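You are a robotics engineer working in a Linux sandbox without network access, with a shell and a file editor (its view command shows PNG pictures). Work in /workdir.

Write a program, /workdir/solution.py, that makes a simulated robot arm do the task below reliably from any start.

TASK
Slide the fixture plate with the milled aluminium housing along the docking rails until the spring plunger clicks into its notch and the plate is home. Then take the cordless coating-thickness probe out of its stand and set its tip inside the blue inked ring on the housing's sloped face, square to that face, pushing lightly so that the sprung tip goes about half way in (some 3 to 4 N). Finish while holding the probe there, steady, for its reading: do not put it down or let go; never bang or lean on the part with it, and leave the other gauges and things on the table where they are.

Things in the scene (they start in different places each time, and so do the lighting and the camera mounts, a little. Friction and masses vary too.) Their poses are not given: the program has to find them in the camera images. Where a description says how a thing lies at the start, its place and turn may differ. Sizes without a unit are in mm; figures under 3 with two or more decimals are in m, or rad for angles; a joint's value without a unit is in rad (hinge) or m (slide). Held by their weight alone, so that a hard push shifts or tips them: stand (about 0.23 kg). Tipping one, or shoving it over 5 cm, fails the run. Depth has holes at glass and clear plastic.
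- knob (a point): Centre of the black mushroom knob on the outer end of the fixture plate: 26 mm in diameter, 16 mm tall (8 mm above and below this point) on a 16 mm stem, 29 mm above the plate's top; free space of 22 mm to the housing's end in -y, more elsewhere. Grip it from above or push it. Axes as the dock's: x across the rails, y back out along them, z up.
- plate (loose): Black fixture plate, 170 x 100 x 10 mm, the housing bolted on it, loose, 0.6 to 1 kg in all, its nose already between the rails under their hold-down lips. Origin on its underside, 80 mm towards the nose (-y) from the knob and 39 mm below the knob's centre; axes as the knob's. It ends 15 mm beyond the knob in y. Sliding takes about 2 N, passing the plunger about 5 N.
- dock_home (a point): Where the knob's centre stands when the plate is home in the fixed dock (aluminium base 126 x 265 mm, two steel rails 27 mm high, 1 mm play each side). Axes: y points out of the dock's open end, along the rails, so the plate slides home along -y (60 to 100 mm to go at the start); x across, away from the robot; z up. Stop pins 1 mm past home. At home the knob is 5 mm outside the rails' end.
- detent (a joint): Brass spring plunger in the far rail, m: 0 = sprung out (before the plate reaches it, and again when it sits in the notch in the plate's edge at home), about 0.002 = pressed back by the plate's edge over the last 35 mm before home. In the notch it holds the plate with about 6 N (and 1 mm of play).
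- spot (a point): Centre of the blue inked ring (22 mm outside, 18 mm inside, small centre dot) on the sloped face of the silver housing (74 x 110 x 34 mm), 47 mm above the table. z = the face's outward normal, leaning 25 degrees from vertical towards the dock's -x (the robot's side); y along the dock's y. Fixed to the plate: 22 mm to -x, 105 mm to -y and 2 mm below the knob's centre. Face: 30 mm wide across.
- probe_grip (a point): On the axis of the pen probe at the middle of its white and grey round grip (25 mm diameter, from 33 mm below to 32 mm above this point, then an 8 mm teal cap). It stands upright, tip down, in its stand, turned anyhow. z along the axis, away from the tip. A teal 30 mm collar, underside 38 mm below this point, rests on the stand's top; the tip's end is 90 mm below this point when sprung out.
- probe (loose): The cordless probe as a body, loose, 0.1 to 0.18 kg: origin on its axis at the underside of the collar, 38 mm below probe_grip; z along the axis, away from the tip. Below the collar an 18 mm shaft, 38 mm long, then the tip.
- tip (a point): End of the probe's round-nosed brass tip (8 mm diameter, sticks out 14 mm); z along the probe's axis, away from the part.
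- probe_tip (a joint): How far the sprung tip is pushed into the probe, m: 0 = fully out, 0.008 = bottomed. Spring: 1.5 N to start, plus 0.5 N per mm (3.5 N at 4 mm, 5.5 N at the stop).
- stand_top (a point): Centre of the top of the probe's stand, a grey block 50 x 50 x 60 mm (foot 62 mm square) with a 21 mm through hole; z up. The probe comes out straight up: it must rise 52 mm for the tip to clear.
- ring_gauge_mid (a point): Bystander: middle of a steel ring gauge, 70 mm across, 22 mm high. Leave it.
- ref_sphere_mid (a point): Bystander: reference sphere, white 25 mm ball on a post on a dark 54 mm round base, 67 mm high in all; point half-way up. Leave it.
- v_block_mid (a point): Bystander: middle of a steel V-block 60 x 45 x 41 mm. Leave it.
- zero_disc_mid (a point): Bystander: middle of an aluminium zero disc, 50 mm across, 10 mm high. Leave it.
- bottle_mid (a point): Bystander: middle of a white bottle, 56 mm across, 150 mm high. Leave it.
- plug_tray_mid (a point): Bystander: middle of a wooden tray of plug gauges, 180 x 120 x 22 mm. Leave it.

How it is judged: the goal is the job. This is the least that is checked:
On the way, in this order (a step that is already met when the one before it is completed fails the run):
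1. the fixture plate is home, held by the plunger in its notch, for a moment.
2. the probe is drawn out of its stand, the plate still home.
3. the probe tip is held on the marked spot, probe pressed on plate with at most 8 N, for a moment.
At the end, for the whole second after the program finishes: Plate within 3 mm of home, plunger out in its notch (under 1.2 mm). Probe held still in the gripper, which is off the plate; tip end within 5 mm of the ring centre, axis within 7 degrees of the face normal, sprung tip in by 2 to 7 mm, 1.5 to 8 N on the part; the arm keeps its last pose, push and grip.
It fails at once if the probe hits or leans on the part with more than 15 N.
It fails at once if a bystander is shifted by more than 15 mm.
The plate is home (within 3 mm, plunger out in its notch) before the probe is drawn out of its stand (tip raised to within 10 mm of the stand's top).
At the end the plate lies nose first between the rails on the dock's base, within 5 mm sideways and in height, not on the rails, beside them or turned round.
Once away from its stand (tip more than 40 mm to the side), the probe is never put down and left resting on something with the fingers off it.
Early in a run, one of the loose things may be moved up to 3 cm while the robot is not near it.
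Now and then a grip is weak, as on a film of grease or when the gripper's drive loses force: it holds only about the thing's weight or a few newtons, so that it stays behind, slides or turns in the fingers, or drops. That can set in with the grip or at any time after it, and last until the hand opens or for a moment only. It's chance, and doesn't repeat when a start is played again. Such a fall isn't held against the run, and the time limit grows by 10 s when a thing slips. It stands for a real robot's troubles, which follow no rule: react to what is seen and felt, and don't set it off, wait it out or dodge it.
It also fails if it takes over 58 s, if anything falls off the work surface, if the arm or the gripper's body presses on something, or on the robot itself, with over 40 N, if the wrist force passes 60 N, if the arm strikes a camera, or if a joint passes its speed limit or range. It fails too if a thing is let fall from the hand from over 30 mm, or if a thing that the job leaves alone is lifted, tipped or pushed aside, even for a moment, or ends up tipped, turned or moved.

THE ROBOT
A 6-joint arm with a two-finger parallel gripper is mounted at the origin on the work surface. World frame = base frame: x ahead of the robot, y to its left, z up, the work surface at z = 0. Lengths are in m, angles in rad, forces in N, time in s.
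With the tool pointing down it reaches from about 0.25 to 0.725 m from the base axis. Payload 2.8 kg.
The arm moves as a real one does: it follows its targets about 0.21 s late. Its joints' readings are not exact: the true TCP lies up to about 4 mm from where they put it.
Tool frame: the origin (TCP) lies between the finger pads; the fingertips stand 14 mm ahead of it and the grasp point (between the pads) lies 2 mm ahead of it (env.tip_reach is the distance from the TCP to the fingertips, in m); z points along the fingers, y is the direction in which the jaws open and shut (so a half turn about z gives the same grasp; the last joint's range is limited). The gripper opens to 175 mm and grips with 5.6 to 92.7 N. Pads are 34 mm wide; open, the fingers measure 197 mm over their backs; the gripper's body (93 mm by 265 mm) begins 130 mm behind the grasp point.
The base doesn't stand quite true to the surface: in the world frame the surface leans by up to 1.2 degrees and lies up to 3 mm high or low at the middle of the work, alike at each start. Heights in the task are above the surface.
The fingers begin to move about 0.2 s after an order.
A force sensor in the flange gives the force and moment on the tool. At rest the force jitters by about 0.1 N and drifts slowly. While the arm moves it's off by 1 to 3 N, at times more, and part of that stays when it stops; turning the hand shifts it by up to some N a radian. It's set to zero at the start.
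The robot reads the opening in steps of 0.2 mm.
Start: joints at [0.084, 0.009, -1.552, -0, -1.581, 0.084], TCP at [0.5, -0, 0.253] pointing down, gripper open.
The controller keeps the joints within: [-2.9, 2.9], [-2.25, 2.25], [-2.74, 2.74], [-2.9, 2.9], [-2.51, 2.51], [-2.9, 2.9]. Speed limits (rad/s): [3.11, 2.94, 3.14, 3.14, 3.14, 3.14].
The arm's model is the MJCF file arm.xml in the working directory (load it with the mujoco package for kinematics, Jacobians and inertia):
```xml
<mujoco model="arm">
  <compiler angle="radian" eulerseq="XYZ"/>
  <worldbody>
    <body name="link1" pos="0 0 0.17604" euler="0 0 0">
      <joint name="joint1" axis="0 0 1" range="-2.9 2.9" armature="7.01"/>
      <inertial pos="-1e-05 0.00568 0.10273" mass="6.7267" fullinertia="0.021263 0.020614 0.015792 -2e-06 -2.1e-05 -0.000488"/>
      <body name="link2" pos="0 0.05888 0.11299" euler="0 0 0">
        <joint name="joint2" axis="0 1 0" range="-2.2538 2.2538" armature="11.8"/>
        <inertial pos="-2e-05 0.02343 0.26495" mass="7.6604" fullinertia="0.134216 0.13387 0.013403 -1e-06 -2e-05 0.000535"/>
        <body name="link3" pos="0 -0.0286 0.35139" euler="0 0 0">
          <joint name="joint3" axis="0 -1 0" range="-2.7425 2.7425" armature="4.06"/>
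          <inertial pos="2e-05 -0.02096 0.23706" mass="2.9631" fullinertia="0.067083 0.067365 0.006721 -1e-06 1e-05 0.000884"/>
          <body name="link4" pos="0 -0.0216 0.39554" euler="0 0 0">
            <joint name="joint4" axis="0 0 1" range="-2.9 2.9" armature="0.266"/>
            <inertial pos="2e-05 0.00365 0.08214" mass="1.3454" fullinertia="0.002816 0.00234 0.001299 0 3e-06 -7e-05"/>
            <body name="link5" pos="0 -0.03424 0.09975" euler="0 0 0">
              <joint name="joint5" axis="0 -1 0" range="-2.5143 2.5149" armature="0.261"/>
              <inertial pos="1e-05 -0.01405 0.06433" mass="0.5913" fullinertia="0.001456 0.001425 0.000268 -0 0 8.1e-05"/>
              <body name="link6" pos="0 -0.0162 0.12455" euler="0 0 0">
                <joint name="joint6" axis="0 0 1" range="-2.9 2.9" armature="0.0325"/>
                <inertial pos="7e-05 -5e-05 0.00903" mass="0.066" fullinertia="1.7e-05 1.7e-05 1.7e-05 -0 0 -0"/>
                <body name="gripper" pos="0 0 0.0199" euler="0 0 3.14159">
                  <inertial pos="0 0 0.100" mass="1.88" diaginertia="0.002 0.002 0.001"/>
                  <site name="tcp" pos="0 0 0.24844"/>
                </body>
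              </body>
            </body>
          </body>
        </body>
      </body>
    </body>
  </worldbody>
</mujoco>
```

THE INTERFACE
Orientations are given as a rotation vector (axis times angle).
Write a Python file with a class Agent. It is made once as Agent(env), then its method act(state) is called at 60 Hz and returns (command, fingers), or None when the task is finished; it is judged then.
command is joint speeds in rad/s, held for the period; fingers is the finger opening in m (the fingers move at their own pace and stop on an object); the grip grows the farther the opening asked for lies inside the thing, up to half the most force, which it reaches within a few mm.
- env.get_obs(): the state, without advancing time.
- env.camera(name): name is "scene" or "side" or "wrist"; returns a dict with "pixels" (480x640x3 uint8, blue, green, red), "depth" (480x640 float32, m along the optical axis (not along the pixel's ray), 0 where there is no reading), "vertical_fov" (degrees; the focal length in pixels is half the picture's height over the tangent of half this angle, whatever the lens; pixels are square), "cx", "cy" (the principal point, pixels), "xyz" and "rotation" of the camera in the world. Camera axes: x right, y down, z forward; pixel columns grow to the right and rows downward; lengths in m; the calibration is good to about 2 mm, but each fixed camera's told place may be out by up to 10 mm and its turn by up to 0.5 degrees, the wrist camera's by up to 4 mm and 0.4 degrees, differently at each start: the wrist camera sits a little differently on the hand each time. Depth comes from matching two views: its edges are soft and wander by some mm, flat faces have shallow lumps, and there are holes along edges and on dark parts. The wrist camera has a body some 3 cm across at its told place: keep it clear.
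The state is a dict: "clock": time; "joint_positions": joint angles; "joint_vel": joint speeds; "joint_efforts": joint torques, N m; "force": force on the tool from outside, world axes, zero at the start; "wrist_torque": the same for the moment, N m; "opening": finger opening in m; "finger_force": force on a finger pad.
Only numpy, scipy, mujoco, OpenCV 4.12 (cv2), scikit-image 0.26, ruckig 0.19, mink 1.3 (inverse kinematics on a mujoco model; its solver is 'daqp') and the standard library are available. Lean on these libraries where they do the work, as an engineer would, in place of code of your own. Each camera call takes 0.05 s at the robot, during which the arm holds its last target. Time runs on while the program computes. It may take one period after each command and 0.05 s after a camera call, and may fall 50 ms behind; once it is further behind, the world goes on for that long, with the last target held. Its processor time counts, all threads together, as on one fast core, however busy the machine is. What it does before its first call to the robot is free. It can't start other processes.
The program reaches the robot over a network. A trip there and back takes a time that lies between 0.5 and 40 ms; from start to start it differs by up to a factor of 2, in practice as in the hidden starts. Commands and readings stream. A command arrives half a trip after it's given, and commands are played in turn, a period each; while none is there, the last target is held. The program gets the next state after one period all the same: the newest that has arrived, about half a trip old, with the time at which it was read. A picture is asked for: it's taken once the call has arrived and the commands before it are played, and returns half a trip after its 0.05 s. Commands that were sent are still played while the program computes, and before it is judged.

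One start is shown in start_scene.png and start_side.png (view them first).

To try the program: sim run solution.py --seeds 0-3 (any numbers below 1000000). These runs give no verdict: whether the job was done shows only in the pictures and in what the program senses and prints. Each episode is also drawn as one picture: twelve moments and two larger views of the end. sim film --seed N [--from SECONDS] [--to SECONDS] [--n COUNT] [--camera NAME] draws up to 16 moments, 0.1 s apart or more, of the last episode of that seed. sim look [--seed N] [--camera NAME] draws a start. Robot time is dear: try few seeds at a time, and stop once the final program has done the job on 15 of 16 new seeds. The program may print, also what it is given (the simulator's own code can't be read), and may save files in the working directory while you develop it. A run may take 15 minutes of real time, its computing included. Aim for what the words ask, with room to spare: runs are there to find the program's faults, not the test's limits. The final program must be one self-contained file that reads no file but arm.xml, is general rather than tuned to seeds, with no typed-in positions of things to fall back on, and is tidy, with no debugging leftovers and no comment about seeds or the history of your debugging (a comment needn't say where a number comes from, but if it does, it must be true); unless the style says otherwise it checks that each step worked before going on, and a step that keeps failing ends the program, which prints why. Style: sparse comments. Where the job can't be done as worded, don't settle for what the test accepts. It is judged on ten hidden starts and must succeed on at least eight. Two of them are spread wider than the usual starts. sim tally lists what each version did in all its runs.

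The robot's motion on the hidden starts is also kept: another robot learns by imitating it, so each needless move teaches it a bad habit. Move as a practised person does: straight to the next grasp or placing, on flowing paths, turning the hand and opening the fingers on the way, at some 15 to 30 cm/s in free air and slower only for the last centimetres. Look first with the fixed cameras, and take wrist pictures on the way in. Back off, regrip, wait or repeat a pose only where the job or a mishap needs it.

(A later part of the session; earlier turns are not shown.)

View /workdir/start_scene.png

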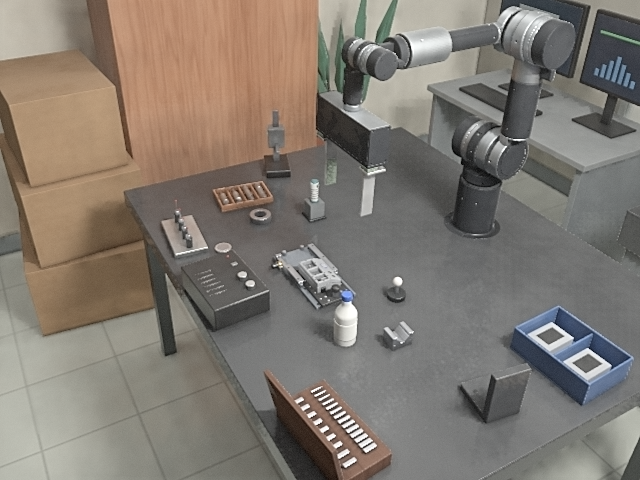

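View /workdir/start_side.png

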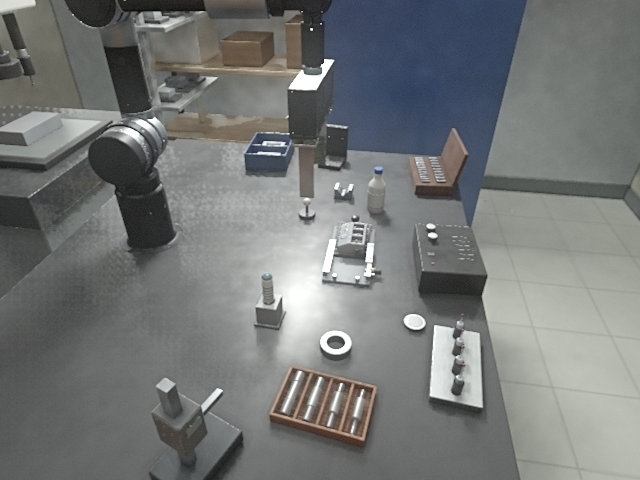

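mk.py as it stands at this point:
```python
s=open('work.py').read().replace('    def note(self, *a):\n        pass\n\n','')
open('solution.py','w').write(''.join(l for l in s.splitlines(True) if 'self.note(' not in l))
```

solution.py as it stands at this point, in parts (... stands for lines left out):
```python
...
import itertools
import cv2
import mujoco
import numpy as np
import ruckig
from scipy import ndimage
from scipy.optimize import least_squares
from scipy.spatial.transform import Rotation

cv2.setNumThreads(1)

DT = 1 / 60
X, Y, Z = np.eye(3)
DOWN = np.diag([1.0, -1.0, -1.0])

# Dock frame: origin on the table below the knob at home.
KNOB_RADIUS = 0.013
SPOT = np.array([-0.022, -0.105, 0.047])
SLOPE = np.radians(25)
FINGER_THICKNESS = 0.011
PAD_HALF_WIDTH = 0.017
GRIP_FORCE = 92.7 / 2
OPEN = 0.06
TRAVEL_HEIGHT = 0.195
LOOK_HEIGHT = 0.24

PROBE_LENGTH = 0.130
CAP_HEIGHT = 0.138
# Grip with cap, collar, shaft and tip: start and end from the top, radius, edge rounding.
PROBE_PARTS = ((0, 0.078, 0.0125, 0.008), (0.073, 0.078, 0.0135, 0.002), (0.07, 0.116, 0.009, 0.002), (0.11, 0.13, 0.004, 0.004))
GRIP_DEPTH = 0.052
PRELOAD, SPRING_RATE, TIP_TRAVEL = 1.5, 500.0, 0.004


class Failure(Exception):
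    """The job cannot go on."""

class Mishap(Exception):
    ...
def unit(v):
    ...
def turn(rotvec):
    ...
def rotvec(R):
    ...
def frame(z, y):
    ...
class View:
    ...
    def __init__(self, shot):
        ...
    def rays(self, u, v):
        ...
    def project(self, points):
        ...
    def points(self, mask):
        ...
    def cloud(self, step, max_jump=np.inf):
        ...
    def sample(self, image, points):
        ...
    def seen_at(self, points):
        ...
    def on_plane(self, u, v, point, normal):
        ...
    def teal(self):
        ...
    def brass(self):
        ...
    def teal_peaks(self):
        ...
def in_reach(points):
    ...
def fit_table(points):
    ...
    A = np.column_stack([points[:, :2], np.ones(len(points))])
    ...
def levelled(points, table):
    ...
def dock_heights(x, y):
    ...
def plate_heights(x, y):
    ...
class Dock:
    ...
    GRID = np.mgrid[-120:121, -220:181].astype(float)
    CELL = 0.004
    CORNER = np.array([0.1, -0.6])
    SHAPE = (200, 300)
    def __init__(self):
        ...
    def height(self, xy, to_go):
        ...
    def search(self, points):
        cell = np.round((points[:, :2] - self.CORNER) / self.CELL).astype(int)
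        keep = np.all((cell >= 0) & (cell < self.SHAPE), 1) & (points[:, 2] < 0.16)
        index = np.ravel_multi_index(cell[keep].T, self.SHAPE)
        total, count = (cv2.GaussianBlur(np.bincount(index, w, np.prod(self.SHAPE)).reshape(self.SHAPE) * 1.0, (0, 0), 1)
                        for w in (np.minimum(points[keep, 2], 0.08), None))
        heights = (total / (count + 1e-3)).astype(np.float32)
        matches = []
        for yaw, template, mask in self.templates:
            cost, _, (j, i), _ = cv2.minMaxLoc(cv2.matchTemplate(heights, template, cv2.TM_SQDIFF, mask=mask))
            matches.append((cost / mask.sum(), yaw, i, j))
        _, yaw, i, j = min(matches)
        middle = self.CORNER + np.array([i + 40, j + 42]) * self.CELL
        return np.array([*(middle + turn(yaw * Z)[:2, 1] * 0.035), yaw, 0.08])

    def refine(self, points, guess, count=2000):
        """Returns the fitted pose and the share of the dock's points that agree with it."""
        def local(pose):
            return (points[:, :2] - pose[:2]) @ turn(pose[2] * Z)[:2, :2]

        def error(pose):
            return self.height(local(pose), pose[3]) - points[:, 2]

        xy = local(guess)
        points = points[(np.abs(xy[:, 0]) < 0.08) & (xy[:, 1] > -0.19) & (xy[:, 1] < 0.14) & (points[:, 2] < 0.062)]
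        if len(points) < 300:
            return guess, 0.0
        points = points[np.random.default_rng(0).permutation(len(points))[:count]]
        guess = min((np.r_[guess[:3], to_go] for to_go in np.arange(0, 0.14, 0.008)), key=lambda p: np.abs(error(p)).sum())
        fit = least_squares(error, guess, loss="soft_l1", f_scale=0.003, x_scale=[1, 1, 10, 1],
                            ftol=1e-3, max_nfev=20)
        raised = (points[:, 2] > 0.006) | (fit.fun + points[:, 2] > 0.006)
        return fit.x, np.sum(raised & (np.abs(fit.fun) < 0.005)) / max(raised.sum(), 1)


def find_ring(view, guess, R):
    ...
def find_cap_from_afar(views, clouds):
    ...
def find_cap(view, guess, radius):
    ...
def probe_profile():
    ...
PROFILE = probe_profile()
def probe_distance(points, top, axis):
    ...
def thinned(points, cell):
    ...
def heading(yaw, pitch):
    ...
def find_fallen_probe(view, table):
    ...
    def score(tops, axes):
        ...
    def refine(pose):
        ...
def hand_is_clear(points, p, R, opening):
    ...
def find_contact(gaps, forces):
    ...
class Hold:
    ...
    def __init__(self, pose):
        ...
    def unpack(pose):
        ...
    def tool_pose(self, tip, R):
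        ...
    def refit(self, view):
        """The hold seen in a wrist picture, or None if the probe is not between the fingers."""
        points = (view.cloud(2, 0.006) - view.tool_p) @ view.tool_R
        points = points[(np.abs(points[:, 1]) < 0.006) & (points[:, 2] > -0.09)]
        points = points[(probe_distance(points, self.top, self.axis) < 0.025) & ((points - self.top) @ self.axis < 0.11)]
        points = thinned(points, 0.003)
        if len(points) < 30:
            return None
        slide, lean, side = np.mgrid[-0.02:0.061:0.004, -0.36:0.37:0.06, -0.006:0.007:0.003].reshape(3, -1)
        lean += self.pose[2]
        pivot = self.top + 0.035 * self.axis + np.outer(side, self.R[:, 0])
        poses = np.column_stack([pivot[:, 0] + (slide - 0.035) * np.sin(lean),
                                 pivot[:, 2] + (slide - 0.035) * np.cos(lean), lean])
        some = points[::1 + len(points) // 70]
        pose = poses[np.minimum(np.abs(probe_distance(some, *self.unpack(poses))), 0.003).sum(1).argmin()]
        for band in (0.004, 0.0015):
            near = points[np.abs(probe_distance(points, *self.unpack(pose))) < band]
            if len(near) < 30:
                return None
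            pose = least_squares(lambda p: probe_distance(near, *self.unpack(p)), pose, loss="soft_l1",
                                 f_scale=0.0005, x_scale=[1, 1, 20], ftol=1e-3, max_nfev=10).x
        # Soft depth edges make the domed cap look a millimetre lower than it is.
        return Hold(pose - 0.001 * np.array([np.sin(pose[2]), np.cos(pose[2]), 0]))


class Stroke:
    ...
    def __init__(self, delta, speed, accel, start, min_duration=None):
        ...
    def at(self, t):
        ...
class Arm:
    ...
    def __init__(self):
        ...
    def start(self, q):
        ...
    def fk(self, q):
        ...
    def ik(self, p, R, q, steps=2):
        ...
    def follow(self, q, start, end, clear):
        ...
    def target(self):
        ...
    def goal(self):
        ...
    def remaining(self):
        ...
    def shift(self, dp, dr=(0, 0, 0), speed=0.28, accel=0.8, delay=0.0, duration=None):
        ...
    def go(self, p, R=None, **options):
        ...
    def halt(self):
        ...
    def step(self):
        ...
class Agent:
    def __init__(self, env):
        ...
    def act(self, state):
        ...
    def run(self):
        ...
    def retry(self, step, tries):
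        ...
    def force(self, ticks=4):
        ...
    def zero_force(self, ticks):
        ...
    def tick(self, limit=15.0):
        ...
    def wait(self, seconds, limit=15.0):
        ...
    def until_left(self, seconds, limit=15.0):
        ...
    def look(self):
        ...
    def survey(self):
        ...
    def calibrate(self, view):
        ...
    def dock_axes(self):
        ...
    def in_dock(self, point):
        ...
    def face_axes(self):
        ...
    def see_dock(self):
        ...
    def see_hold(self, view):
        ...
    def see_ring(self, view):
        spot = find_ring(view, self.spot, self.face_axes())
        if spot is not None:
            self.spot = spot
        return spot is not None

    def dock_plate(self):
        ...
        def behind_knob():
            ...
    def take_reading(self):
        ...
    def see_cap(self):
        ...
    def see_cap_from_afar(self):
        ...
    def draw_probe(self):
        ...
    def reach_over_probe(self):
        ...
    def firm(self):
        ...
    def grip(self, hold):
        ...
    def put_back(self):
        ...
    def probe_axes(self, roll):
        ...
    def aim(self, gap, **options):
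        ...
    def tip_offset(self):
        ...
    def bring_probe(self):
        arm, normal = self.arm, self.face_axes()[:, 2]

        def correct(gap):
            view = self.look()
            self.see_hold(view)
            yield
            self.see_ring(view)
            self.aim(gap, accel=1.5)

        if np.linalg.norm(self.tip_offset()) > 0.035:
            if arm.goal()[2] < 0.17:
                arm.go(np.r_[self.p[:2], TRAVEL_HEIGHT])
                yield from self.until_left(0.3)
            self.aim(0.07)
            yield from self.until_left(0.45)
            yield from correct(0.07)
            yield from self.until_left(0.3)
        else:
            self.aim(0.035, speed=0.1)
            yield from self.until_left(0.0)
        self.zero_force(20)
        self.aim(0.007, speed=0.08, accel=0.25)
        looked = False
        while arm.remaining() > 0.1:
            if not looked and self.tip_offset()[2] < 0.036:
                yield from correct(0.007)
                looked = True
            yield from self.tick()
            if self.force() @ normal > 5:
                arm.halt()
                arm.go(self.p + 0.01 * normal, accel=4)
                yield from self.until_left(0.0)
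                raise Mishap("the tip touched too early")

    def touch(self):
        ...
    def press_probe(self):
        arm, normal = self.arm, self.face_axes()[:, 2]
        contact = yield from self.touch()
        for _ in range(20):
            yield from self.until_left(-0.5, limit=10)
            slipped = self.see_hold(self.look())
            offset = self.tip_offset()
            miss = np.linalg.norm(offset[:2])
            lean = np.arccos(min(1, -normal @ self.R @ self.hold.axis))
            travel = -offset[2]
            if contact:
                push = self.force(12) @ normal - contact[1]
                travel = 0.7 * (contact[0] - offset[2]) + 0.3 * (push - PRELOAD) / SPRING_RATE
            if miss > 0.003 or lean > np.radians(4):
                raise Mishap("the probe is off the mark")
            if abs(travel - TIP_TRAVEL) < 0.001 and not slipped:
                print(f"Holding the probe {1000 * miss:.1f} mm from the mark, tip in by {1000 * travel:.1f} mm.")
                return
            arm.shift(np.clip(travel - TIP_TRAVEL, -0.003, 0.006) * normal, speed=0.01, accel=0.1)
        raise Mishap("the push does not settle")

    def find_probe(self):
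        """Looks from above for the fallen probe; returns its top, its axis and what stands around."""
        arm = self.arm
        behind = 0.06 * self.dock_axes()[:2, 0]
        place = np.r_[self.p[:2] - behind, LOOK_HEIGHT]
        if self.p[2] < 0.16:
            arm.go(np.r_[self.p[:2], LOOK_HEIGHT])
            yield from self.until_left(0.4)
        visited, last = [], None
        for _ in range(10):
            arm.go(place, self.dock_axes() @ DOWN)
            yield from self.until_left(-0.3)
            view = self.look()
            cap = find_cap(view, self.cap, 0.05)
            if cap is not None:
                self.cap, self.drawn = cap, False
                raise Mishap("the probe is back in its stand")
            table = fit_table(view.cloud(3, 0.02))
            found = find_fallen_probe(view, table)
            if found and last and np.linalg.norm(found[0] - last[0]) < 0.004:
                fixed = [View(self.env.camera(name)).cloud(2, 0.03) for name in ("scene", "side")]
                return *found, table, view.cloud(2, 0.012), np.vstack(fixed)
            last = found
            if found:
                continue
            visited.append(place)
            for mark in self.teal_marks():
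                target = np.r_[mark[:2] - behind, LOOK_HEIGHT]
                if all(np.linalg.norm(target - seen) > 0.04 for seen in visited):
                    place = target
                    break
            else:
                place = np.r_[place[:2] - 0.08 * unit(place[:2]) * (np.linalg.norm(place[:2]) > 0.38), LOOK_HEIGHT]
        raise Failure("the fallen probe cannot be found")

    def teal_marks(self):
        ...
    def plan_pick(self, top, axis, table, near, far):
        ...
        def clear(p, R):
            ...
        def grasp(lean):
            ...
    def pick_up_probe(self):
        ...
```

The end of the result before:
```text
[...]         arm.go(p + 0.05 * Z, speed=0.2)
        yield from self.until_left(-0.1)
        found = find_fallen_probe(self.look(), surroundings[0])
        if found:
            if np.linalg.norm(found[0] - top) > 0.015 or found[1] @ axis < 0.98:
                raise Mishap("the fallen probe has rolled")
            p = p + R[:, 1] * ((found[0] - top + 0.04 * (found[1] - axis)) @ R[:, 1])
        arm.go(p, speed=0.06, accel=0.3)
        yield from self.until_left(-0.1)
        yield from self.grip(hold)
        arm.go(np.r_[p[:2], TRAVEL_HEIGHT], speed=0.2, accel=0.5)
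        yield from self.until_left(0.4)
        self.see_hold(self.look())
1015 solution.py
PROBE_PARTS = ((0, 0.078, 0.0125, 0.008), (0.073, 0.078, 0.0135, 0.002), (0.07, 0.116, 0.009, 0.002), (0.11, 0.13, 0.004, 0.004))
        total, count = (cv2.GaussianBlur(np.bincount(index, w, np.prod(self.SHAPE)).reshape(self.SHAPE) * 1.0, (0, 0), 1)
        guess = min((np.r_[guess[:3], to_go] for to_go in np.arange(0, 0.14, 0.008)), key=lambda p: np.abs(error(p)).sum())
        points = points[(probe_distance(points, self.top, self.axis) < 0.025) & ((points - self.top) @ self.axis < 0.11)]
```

```bash
cd /workdir; python3 - <<'E'
s=open('work.py').read()
def sub(a,b):
    global s
    assert a in s,a
    s=s.replace(a,b)
sub("if not looked and self.tip_offset()[2] < 0.036:\n                yield from correct(0.007)\n                looked = True\n",
"close = self.tip_offset()[2] < 0.036\n            if (close and not looked) or (self.weakened and self.firm()):\n                yield from correct(0.007)\n                looked = close\n")
sub('''        self.note("contact", contact)
''','''        self.note("contact", contact)
        if contact is None and self.firm():
            raise Mishap("the tip's touch was not felt")
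''')
sub("            self.spot = spot\n        return spot is not None\n","            self.spot = spot\n")
sub("PROBE_PARTS = ((0, 0.078, 0.0125, 0.008), (0.073, 0.078, 0.0135, 0.002), (0.07","PROBE_PARTS = ((0, 0.078, 0.0125, 0.008), (0.073, 0.078, 0.0135, 0.002),\n               (0.07")
sub('''        total, count = (cv2.GaussianBlur(np.bincount(index, w, np.prod(self.SHAPE)).reshape(self.SHAPE) * 1.0, (0, 0), 1)
                        for w in (np.minimum(points[keep, 2], 0.08), None))
''','''        total, count = (cv2.GaussianBlur(np.bincount(index, w, np.prod(self.SHAPE)).reshape(self.SHAPE), (0, 0), 1)
                        for w in (np.minimum(points[keep, 2], 0.08), np.ones(len(index))))
''')
sub('''        guess = min((np.r_[guess[:3], to_go] for to_go in np.arange(0, 0.14, 0.008)), key=lambda p: np.abs(error(p)).sum())
''','''        slides = [np.r_[guess[:3], to_go] for to_go in np.arange(0, 0.14, 0.008)]
        guess = min(slides, key=lambda pose: np.abs(error(pose)).sum())
''')
sub('''        points = points[(probe_distance(points, self.top, self.axis) < 0.025) & ((points - self.top) @ self.axis < 0.11)]
        points = thinned(points, 0.003)
''','''        points = points[(points - self.top) @ self.axis < 0.11]
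        points = thinned(points[probe_distance(points, self.top, self.axis) < 0.025], 0.003)
''')
sub('''# Dock frame: origin on the table below the knob at home.
KNOB_RADIUS = 0.013
SPOT = np.array([-0.022, -0.105, 0.047])
SLOPE = np.radians(25)
''','''# The dock's frame has its origin on the table below the knob at home.
SPOT = np.array([-0.022, -0.105, 0.047])
SLOPE = np.radians(25)
KNOB_RADIUS = 0.013

''')
sub('''            else:
                place = np.r_[place[:2] - 0.08 * unit(place[:2]) * (np.linalg.norm(place[:2]) > 0.38), LOOK_HEIGHT]
''','''            else:
                if np.linalg.norm(place[:2]) > 0.38:
                    place = np.r_[place[:2] - 0.08 * unit(place[:2]), LOOK_HEIGHT]
''')
sub('''            travel = -offset[2]
''','''            # A weak grip can hide the touch; the push is then set by sight alone.
            travel = -offset[2]
''')
open('work.py','w').write(s)
E
python3 mk.py; sed -n '45,/^class Agent/p' solution.py
```

```text


def unit(v):
    return v / np.linalg.norm(v)


def turn(rotvec):
    return Rotation.from_rotvec(rotvec).as_matrix()


def rotvec(R):
    return Rotation.from_matrix(R).as_rotvec()


def frame(z, y):
    """Rotation with the given z axis and its y axis as near to y as can be."""
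    x = unit(np.cross(y, z))
    return np.column_stack([x, np.cross(z, x), z])


class View:
    """One colour and depth picture with its camera pose."""

    def __init__(self, shot):
        self.bgr, self.depth = shot["pixels"], shot["depth"]
        self.f = self.depth.shape[0] / 2 / np.tan(np.radians(shot["vertical_fov"]) / 2)
        self.centre = np.array([shot["cx"], shot["cy"]])
        self.R, self.p = turn(shot["rotation"]), np.array(shot["xyz"], float)

    def rays(self, u, v):
        x, y = (u - self.centre[0]) / self.f, (v - self.centre[1]) / self.f
        return np.stack([x, y, np.ones_like(x)], -1) @ self.R.T

    def project(self, points):
        c = (points - self.p) @ self.R
        return c[..., :2] / c[..., 2:] * self.f + self.centre

    def points(self, mask):
        v, u = np.nonzero(mask & (self.depth > 0))
        return self.p + self.rays(u, v) * self.depth[v, u, None]

    def cloud(self, step, max_jump=np.inf):
        """Every step-th pixel's point, without those on depth edges."""
        kernel = np.ones((3, 3), np.uint8)
        jump = cv2.morphologyEx(self.depth, cv2.MORPH_GRADIENT, kernel)[::step, ::step]
        v, u = np.nonzero((self.depth[::step, ::step] > 0) & (jump < max_jump))
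        v, u = v * step, u * step
        return self.p + self.rays(u, v) * self.depth[v, u, None]

    def sample(self, image, points):
        u, v = np.moveaxis(self.project(points), -1, 0)
        return ndimage.map_coordinates(image, [v, u], order=0)

    def seen_at(self, points):
        """The surface seen in the direction of each point (the camera's place where there is no depth)."""
        rays = points - self.p
        return self.p + rays * (self.sample(self.depth, points) / (rays @ self.R[:, 2]))[..., None]

    def on_plane(self, u, v, point, normal):
        rays = self.rays(u, v)
        return self.p + rays * ((point - self.p) @ normal / (rays @ normal))[..., None]

    def teal(self):
        b, g, r = cv2.split(self.bgr.astype(np.float32))
        return np.minimum(b, g) - r - 0.5 * np.abs(b - g)

    def brass(self):
        b, g, r = cv2.split(self.bgr.astype(np.float32))
        return np.minimum(g, r) - b

    def teal_peaks(self):
        teal = cv2.GaussianBlur(self.teal(), (0, 0), 1.2)
        v, u = np.nonzero((teal > 6) & (teal == cv2.dilate(teal, np.ones((11, 11), np.uint8))))
        order = np.argsort(-teal[v, u])
        return u[order], v[order], teal[v, u][order]


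def in_reach(points):
    r = np.hypot(points[..., 0], points[..., 1])
    return (r > 0.2) & (r < 0.8) & (points[..., 0] > 0.1)


def fit_table(points):
    """Returns a point of the table and its normal."""
    points = points[in_reach(points) & (np.abs(points[:, 2]) < 0.03)]
    points = points[::max(1, len(points) // 3000)]
    A = np.column_stack([points[:, :2], np.ones(len(points))])
    error = points[:, 2] - np.median(points[:, 2])
    for band in (0.008, 0.005, 0.003, 0.0025):
        near = np.abs(error) < band
        c = np.linalg.lstsq(A[near], points[near, 2], rcond=None)[0]
        error = points[:, 2] - A @ c
    return c[2] * Z, unit(np.array([-c[0], -c[1], 1]))


def levelled(points, table):
    return np.column_stack([points[:, :2], (points - table[0]) @ table[1]])


def dock_heights(x, y):
    """Height of the empty dock, all in mm."""
    h = 10.0 * ((abs(x) < 63) & (y < 95) & (y > -170))
    h[(x > 51) & (x < 64) & (y < -2) & (y > -159)] = 22
    h[(x < -46) & (x > -64) & (y < -2) & (y > -159)] = 27
    h[(x > 46) & (x < 64) & (y < -2) & (y > -95)] = 27
    h[(x > 47) & (x < 64) & (y < -146) & (y > -159)] = 27
    h[(x > 60) & (x < 94) & (abs(y + 119) < 7)] = 22
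    h[(x > 60) & (x < 72) & (abs(y + 119) < 15)] = 22
    h[np.hypot(abs(x) - 30, y + 162) < 6] = 26
    return h


def plate_heights(x, y):
    """Height of the plate at home with housing and knob, all in mm."""
    h = 20.0 * ((abs(x) < 50) & (y < 15) & (y > -155))
    housing = (abs(x) < 37) & (abs(y + 90) < 55)
    h[housing] = np.minimum(54, 47 + (x + 22) * np.tan(SLOPE))[housing]
    for y0, y1 in ((-66, -41), (-101, -72), (-140, -107)):
        h[(x > -1) & (x < 31) & (y > y0) & (y < y1)] = 42
    h[np.hypot(x, y) < 13] = 56
    return h


class Dock:
    """Finds the dock (x, y, yaw) and the plate's way to go by matching height maps."""
    GRID = np.mgrid[-120:121, -220:181].astype(float)
    CELL = 0.004
    CORNER = np.array([0.1, -0.6])
    SHAPE = (200, 300)

    def __init__(self):
        self.maps = [ndimage.gaussian_filter(f(*self.GRID), 2.0) / 1000 for f in (dock_heights, plate_heights)]
        self.templates = []
        cells = np.moveaxis(np.mgrid[-40:41, -42:43], 0, -1) * self.CELL
        for yaw in np.radians(np.arange(-60, 61, 6)):
            local = cells.reshape(-1, 2) @ turn(yaw * Z)[:2, :2] + [0, -0.035]
            mask = (np.abs(local[:, 0]) < 0.085) & (np.abs(local[:, 1] + 0.035) < 0.15)
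            shaped = [a.reshape(cells.shape[:2]).astype(np.float32) for a in (self.height(local, 0.08), mask)]
            self.templates.append((yaw, *shaped))

    def height(self, xy, to_go):
        i, j = xy[:, 0] * 1000 + 120, xy[:, 1] * 1000 + 220
        dock = ndimage.map_coordinates(self.maps[0], [i, j], order=1)
        plate = ndimage.map_coordinates(self.maps[1], [i, j - to_go * 1000], order=1)
        return np.maximum(dock, plate)

    def search(self, points):
        cell = np.round((points[:, :2] - self.CORNER) / self.CELL).astype(int)
        keep = np.all((cell >= 0) & (cell < self.SHAPE), 1) & (points[:, 2] < 0.16)
        index = np.ravel_multi_index(cell[keep].T, self.SHAPE)
        total, count = (cv2.GaussianBlur(np.bincount(index, w, np.prod(self.SHAPE)).reshape(self.SHAPE), (0, 0), 1)
                        for w in (np.minimum(points[keep, 2], 0.08), np.ones(len(index))))
        heights = (total / (count + 1e-3)).astype(np.float32)
        matches = []
        for yaw, template, mask in self.templates:
            cost, _, (j, i), _ = cv2.minMaxLoc(cv2.matchTemplate(heights, template, cv2.TM_SQDIFF, mask=mask))
            matches.append((cost / mask.sum(), yaw, i, j))
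        _, yaw, i, j = min(matches)
        middle = self.CORNER + np.array([i + 40, j + 42]) * self.CELL
        return np.array([*(middle + turn(yaw * Z)[:2, 1] * 0.035), yaw, 0.08])

    def refine(self, points, guess, count=2000):
        """Returns the fitted pose and the share of the dock's points that agree with it."""
        def local(pose):
            return (points[:, :2] - pose[:2]) @ turn(pose[2] * Z)[:2, :2]

        def error(pose):
            return self.height(local(pose), pose[3]) - points[:, 2]

        xy = local(guess)
        points = points[(np.abs(xy[:, 0]) < 0.08) & (xy[:, 1] > -0.19) & (xy[:, 1] < 0.14) & (points[:, 2] < 0.062)]
        if len(points) < 300:
            return guess, 0.0
        points = points[np.random.default_rng(0).permutation(len(points))[:count]]
        slides = [np.r_[guess[:3], to_go] for to_go in np.arange(0, 0.14, 0.008)]
        guess = min(slides, key=lambda pose: np.abs(error(pose)).sum())
        fit = least_squares(error, guess, loss="soft_l1", f_scale=0.003, x_scale=[1, 1, 10, 1],
                            ftol=1e-3, max_nfev=20)
        raised = (points[:, 2] > 0.006) | (fit.fun + points[:, 2] > 0.006)
        return fit.x, np.sum(raised & (np.abs(fit.fun) < 0.005)) / max(raised.sum(), 1)


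def find_ring(view, guess, R):
    """Centre of the blue ring on the face with axes R near guess, or None."""
    cell = 0.0005
    grid = np.moveaxis(np.mgrid[-50:51, -50:51], 0, -1) * cell
    uv = view.project(guess + grid @ R[:, :2].T).astype(np.float32)
    b, g, r = cv2.split(cv2.remap(view.bgr, uv, None, cv2.INTER_LINEAR).astype(np.float32))
    blue = np.clip(b - np.maximum(g, r) - 5, 0, 30)
    radius = np.linalg.norm(grid[24:-24, 24:-24], axis=-1)
    template = np.exp(-0.5 * ((radius - 0.010) / 0.001) ** 2).astype(np.float32)
    _, score, _, (j, i) = cv2.minMaxLoc(cv2.matchTemplate(blue, template, cv2.TM_CCOEFF_NORMED))
    if score < 0.4 or blue.max() < 8:
        return None
    centre = guess + R[:, :2] @ grid[i + 26, j + 26]
    strip = np.mgrid[-6:7:2, -30:31:2].reshape(2, -1).T / 1000
    rise = (view.seen_at(centre + strip @ R[:, :2].T) - centre) @ R[:, 2]
    rise = rise[(np.abs(rise) < 0.006) & (np.abs(strip[:, 1]) > 0.012)]
    if len(rise) < 30:
        return None
    ray = centre - view.p
    return centre + ray * np.median(rise) / (ray @ R[:, 2])


def find_cap_from_afar(views, clouds):
    """Rough place of the upright probe's teal cap, or None."""
    points = np.vstack(clouds)
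    points = points[(points[:, 2] > 0.04) & (points[:, 2] < 0.13)]
    found = []
    for view in views:
        u, v, strengths = view.teal_peaks()
        caps = view.on_plane(u, v, (CAP_HEIGHT - 0.004) * Z, Z)
        for cap, strength in zip(caps[in_reach(caps)], strengths[in_reach(caps)]):
            below = np.linalg.norm(points[:, :2] - cap[:2], axis=1) < 0.035
            if below.sum() > 15:
                found.append((strength, cap))
    if not found:
        return None
    strength, caps = map(np.array, zip(*found))
    weight = (np.linalg.norm(caps[:, None] - caps, axis=-1) < 0.035) * strength
    return np.average(caps, 0, weight[weight.sum(1).argmax()])


def find_cap(view, guess, radius):
    """Top of the upright probe near guess in a wrist picture, or None if it is not in full view."""
    mask = cv2.morphologyEx(np.uint8(view.teal() > 13), cv2.MORPH_CLOSE, np.ones((3, 3), np.uint8))
    mask = cv2.morphologyEx(mask, cv2.MORPH_OPEN, cv2.getStructuringElement(cv2.MORPH_ELLIPSE, (7, 7)))
    outlines = cv2.findContours(mask, cv2.RETR_EXTERNAL, cv2.CHAIN_APPROX_NONE)[0]
    for outline in sorted(outlines, key=cv2.contourArea, reverse=True)[:4]:
        (u, v), size = cv2.minEnclosingCircle(outline)
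        if size < 8 or cv2.contourArea(cv2.convexHull(outline)) < 0.75 * np.pi * size ** 2:
            continue
        middle = cv2.circle(np.zeros_like(mask), (round(u), round(v)), round(0.4 * size), 1, -1)
        points = view.points(middle > 0)
        if len(points) < 10:
            continue
        height = np.median(points[:, 2])
        top = view.on_plane(np.array(u), np.array(v), (height - 0.006) * Z, Z) + 0.007 * Z
        width = size * ((top - view.p) @ view.R[:, 2]) / view.f
        if np.linalg.norm((top - guess)[:2]) < radius and abs(top[2] - guess[2]) < 0.015 and 0.0105 < width < 0.015:
            return top
    return None


def probe_profile():
    """Signed distance to the probe in half millimetres along its axis (from 0.1 m above its top) and out from it."""
    s, r = np.mgrid[-200:461, 0:201] / 2000
    distances = []
    for start, end, radius, rounding in PROBE_PARTS:
        a = np.abs(s - (start + end) / 2) - (end - start) / 2 + rounding
        b = r - radius + rounding
        distances.append(np.hypot(np.maximum(a, 0), np.maximum(b, 0)) + np.minimum(np.maximum(a, b), 0) - rounding)
    return np.min(distances, 0)


PROFILE = probe_profile()


def probe_distance(points, top, axis):
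    """Signed distance of points to the probe; top and axis (towards the tip) may hold many poses."""
    s = axis @ points.T - np.sum(top * axis, -1)[..., None]
    squared = np.sum(points ** 2, -1) - 2 * top @ points.T + np.sum(top ** 2, -1)[..., None]
    r = np.sqrt(np.maximum(squared - s ** 2, 0))
    return ndimage.map_coordinates(PROFILE, [s * 2000 + 200, r * 2000], order=1, mode="nearest")


def thinned(points, cell):
    """One point for each occupied cell."""
    key = np.floor(points / cell).astype(np.int64) @ [1, 1 << 20, 1 << 40]
    return points[np.unique(key, return_index=True)[1]]


def heading(yaw, pitch):
    return np.stack([np.cos(yaw) * np.cos(pitch), np.sin(yaw) * np.cos(pitch), np.sin(pitch)], -1)


def find_fallen_probe(view, table):
    """Top and axis of a lying probe in a wrist picture, or None."""
    along = np.array([4, 15, 25, 35, 45, 55, 65, 75, 85, 95, 105, 123]) / 1000
    radii = np.select([along < 0.08, along < 0.116], [0.012, 0.008], 0.003)
    teal, brass = (cv2.dilate(image, np.ones((7, 7), np.uint8)) for image in (view.teal() / 12, view.brass() / 30))

    def score(tops, axes):
        line = tops[:, None] + axes[:, None] * along[:, None]
        cover = (line - view.seen_at(line)) @ view.R[:, 2]
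        shape = np.where(cover > 0.06, 0.3, np.clip(1 - ((cover - radii) / 0.008) ** 2, 0, 1))
        colours = [view.sample(image, line[:, k]).clip(0, 1) for image, k in ((teal, 0), (teal, 7), (brass, 11))]
        return shape.mean(1) + 0.25 * sum(colours)

    def refine(pose):
        for band in (0.009, 0.005, 0.003):
            near = points[np.abs(probe_distance(points, pose[:3], heading(*pose[3:]))) < band]
            if len(near) > 50:
                pose = least_squares(lambda p: probe_distance(near, p[:3], heading(*p[3:])), pose, loss="soft_l1",
                                     f_scale=0.001, x_scale=[1, 1, 1, 20, 20], ftol=1e-3, max_nfev=10).x
        return pose

    u, v, _ = view.teal_peaks()
    marks = view.p + view.rays(u, v) * (ndimage.maximum_filter(view.depth, 3)[v, u, None] + 0.006)
    marks = marks[np.abs(levelled(marks, table)[:, 2] - 0.05) < 0.06][:6]
    if len(marks) == 0:
        return None
    points = view.cloud(2, 0.008)
    points = points[levelled(points, table)[:, 2] > 0.006]
    points = points[np.linalg.norm(points[:, None] - marks, axis=-1).min(1) < 0.14]
    angles = np.radians(np.mgrid[0:360:5, -48:49:8].reshape(2, -1).T)
    axes = heading(*angles.T)
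    guesses = []
    for mark, start in itertools.product(marks, along[[0, 7]]):
        scores = score(mark - start * axes, axes)
        k = scores.argmax()
        guesses.append((scores[k], np.r_[mark - start * axes[k], angles[k]]))
    poses = [refine(pose) for _, pose in sorted(guesses, key=lambda guess: -guess[0])[:3]]
    tops, axes = np.array(poses)[:, :3], heading(*np.array(poses)[:, 3:].T)
    # The cap and the collar look alike from afar, so each pose is also tried the other way round.
    tops, axes = np.vstack([tops, tops + 0.079 * axes]), np.vstack([axes, -axes])
    scores = score(tops, axes)
    k = scores.argmax()
    if scores[k] < 1.2:
        return None
    pose = refine(np.r_[tops[k], np.arctan2(axes[k, 1], axes[k, 0]), np.arcsin(axes[k, 2])])
    return pose[:3], heading(*pose[3:])


def hand_is_clear(points, p, R, opening):
    """Whether the fingers, the gripper's body and the wrist keep off the points and the table."""
    x, y, z = ((points - p) @ R).T
    x, y = np.abs(x), np.abs(y)
    fingers = (x < 0.019) & (y > opening / 2 - 0.002) & (y < opening / 2 + 0.013) & (z < 0.015) & (z > -0.13)
    body = (x < 0.057) & (y < 0.143) & (z < -0.118) & (z > -0.26)
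    wrist = (x < 0.1) & (y < 0.07) & (z < -0.2) & (z > -0.47)
    lowest = p[2] - 0.128 * R[2, 2] - 0.047 * abs(R[2, 0]) - 0.133 * abs(R[2, 1])
    return lowest > 0.035 and np.sum(fingers | body | wrist) <= 3


def find_contact(gaps, forces):
    """Gap at which the sprung tip touched and the sensor's zero there, or None while there is no clear step."""
    gaps, forces = np.array(gaps[-40:]), np.array(forces[-40:])
    if len(gaps) < 20:
        return None
    touch = gaps[8:-3]
    inside = touch[:, None] - gaps
    rest = forces - np.where(inside > 0, PRELOAD + SPRING_RATE * inside, 0)
    k = rest.var(1).argmin()
    if touch[k] - gaps[-1] < 0.0011 or rest[k].var() > 0.4 * forces.var():
        return None
    return touch[k], rest[k].mean()


class Hold:
    """Pose of the probe between the pads: (x, z) of its top in the tool frame and its lean about the jaws' axis."""

    def __init__(self, pose):
        self.pose = np.array(pose, float)
        self.top, self.axis = self.unpack(self.pose)
        self.tip = self.top + PROBE_LENGTH * self.axis
        self.R = frame(self.axis, Y)

    @staticmethod
    def unpack(pose):
        x, z, lean = np.moveaxis(pose, -1, 0)
        return np.stack([x, 0 * x, z], -1), np.stack([np.sin(lean), 0 * x, np.cos(lean)], -1)

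    def tool_pose(self, tip, R):
        """Tool pose that puts the tip at the given point with the probe's axes at R."""
        tool_R = R @ self.R.T
        return tip - tool_R @ self.tip, tool_R

    def refit(self, view):
        """The hold seen in a wrist picture, or None if the probe is not between the fingers."""
        points = (view.cloud(2, 0.006) - view.tool_p) @ view.tool_R
        points = points[(np.abs(points[:, 1]) < 0.006) & (points[:, 2] > -0.09)]
        points = points[(points - self.top) @ self.axis < 0.11]
        points = thinned(points[probe_distance(points, self.top, self.axis) < 0.025], 0.003)
        if len(points) < 30:
            return None
        slide, lean, side = np.mgrid[-0.02:0.061:0.004, -0.36:0.37:0.06, -0.006:0.007:0.003].reshape(3, -1)
        lean += self.pose[2]
        pivot = self.top + 0.035 * self.axis + np.outer(side, self.R[:, 0])
        poses = np.column_stack([pivot[:, 0] + (slide - 0.035) * np.sin(lean),
                                 pivot[:, 2] + (slide - 0.035) * np.cos(lean), lean])
        some = points[::1 + len(points) // 70]
        pose = poses[np.minimum(np.abs(probe_distance(some, *self.unpack(poses))), 0.003).sum(1).argmin()]
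        for band in (0.004, 0.0015):
            near = points[np.abs(probe_distance(points, *self.unpack(pose))) < band]
            if len(near) < 30:
                return None
            pose = least_squares(lambda p: probe_distance(near, *self.unpack(p)), pose, loss="soft_l1",
                                 f_scale=0.0005, x_scale=[1, 1, 20], ftol=1e-3, max_nfev=10).x
        # Soft depth edges make the domed cap look a millimetre lower than it is.
        return Hold(pose - 0.001 * np.array([np.sin(pose[2]), np.cos(pose[2]), 0]))


class Stroke:
    """A jerk-limited straight move. Strokes add up, so that overlapping ones make a flowing path."""

    def __init__(self, delta, speed, accel, start, min_duration=None):
        self.delta, self.start = delta, start
        self.length = max(np.linalg.norm(delta[:3]), 0.25 * np.linalg.norm(delta[3:]), 1e-6)
        request = ruckig.InputParameter(1)
        request.current_position, request.target_position = [0], [self.length]
        request.max_velocity, request.max_acceleration, request.max_jerk = [speed], [accel], [6 * accel]
        request.minimum_duration = min_duration
        self.path = ruckig.Trajectory(1)
        ruckig.Ruckig(1).calculate(request, self.path)
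        self.duration = self.path.duration
        self.end = start + self.duration

    def at(self, t):
        return self.delta * self.path.at_time(np.clip(t - self.start, 0, self.duration))[0][0] / self.length


class Arm:
    """Turns strokes of the tool (position, and rotation vector from pointing down) into joint speeds."""

    def __init__(self):
        self.model = mujoco.MjModel.from_xml_path("arm.xml")
        self.data = mujoco.MjData(self.model)
        self.time = 0.0
        self.strokes = []

    def start(self, q):
        self.q = np.array(q)
        p, R = self.fk(q)
        self.rest = np.r_[p, rotvec(R @ DOWN)]

    def fk(self, q):
        self.data.qpos[:] = q
        mujoco.mj_kinematics(self.model, self.data)
        return self.data.site_xpos[0].copy(), self.data.site_xmat[0].reshape(3, 3).copy()

    def ik(self, p, R, q, steps=2):
        J = np.zeros((6, 6))
        for _ in range(steps):
            p_now, R_now = self.fk(q)
            mujoco.mj_comPos(self.model, self.data)
            mujoco.mj_jacSite(self.model, self.data, J[:3], J[3:], 0)
            error = np.r_[p - p_now, rotvec(R @ R_now.T)]
            q = q + J.T @ np.linalg.solve(J @ J.T + 1e-4 * np.eye(6), error)
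        return np.clip(q, *(self.model.jnt_range.T * 0.98))

    def follow(self, q, start, end, clear):
        """Joint angles after a straight stroke between two poses, or None if it is out of reach or not clear."""
        a, b = (np.r_[p, rotvec(R @ DOWN)] for p, R in (start, end))
        steps = 2 + int(np.linalg.norm(b - a) / 0.15)
        for pose in np.linspace(a, b, steps + 1)[1:]:
            q = self.ik(pose[:3], turn(pose[3:]) @ DOWN, q, 4)
            p, R = self.fk(q)
            if (np.linalg.norm(p - pose[:3]) > 0.001 or np.any(np.abs(q) > 0.96 * self.model.jnt_range[:, 1])
                    or not 0.3 < -q[4] < 2.25 or not 0.3 < -q[2] < 2.58 or not clear(p, R)):
                return None
        return q

    def target(self):
        return self.rest + sum(s.at(self.time) for s in self.strokes)

    def goal(self):
        return self.rest + sum(s.delta for s in self.strokes)

    def remaining(self):
        return max([s.end - self.time for s in self.strokes], default=0.0)

    def shift(self, dp, dr=(0, 0, 0), speed=0.28, accel=0.8, delay=0.0, duration=None):
        stroke = Stroke(np.r_[dp, dr], speed, accel, self.time + max(delay, 0), duration)
        self.strokes.append(stroke)
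        return stroke

    def go(self, p, R=None, **options):
        goal = self.goal()
        return self.shift(p - goal[:3], np.zeros(3) if R is None else rotvec(R @ DOWN) - goal[3:], **options)

    def halt(self):
        self.rest, self.strokes = self.target(), []

    def step(self):
        self.time += DT
        self.rest = self.rest + sum(s.delta for s in self.strokes if s.end <= self.time)
        self.strokes = [s for s in self.strokes if s.end > self.time]
        target = self.target()
        speeds = (self.ik(target[:3], turn(target[3:]) @ DOWN, self.q) - self.q) / DT
        speeds /= max(1.0, np.abs(speeds).max() / 2.2)
        self.q = self.q + speeds * DT
        return speeds


class Agent:
```

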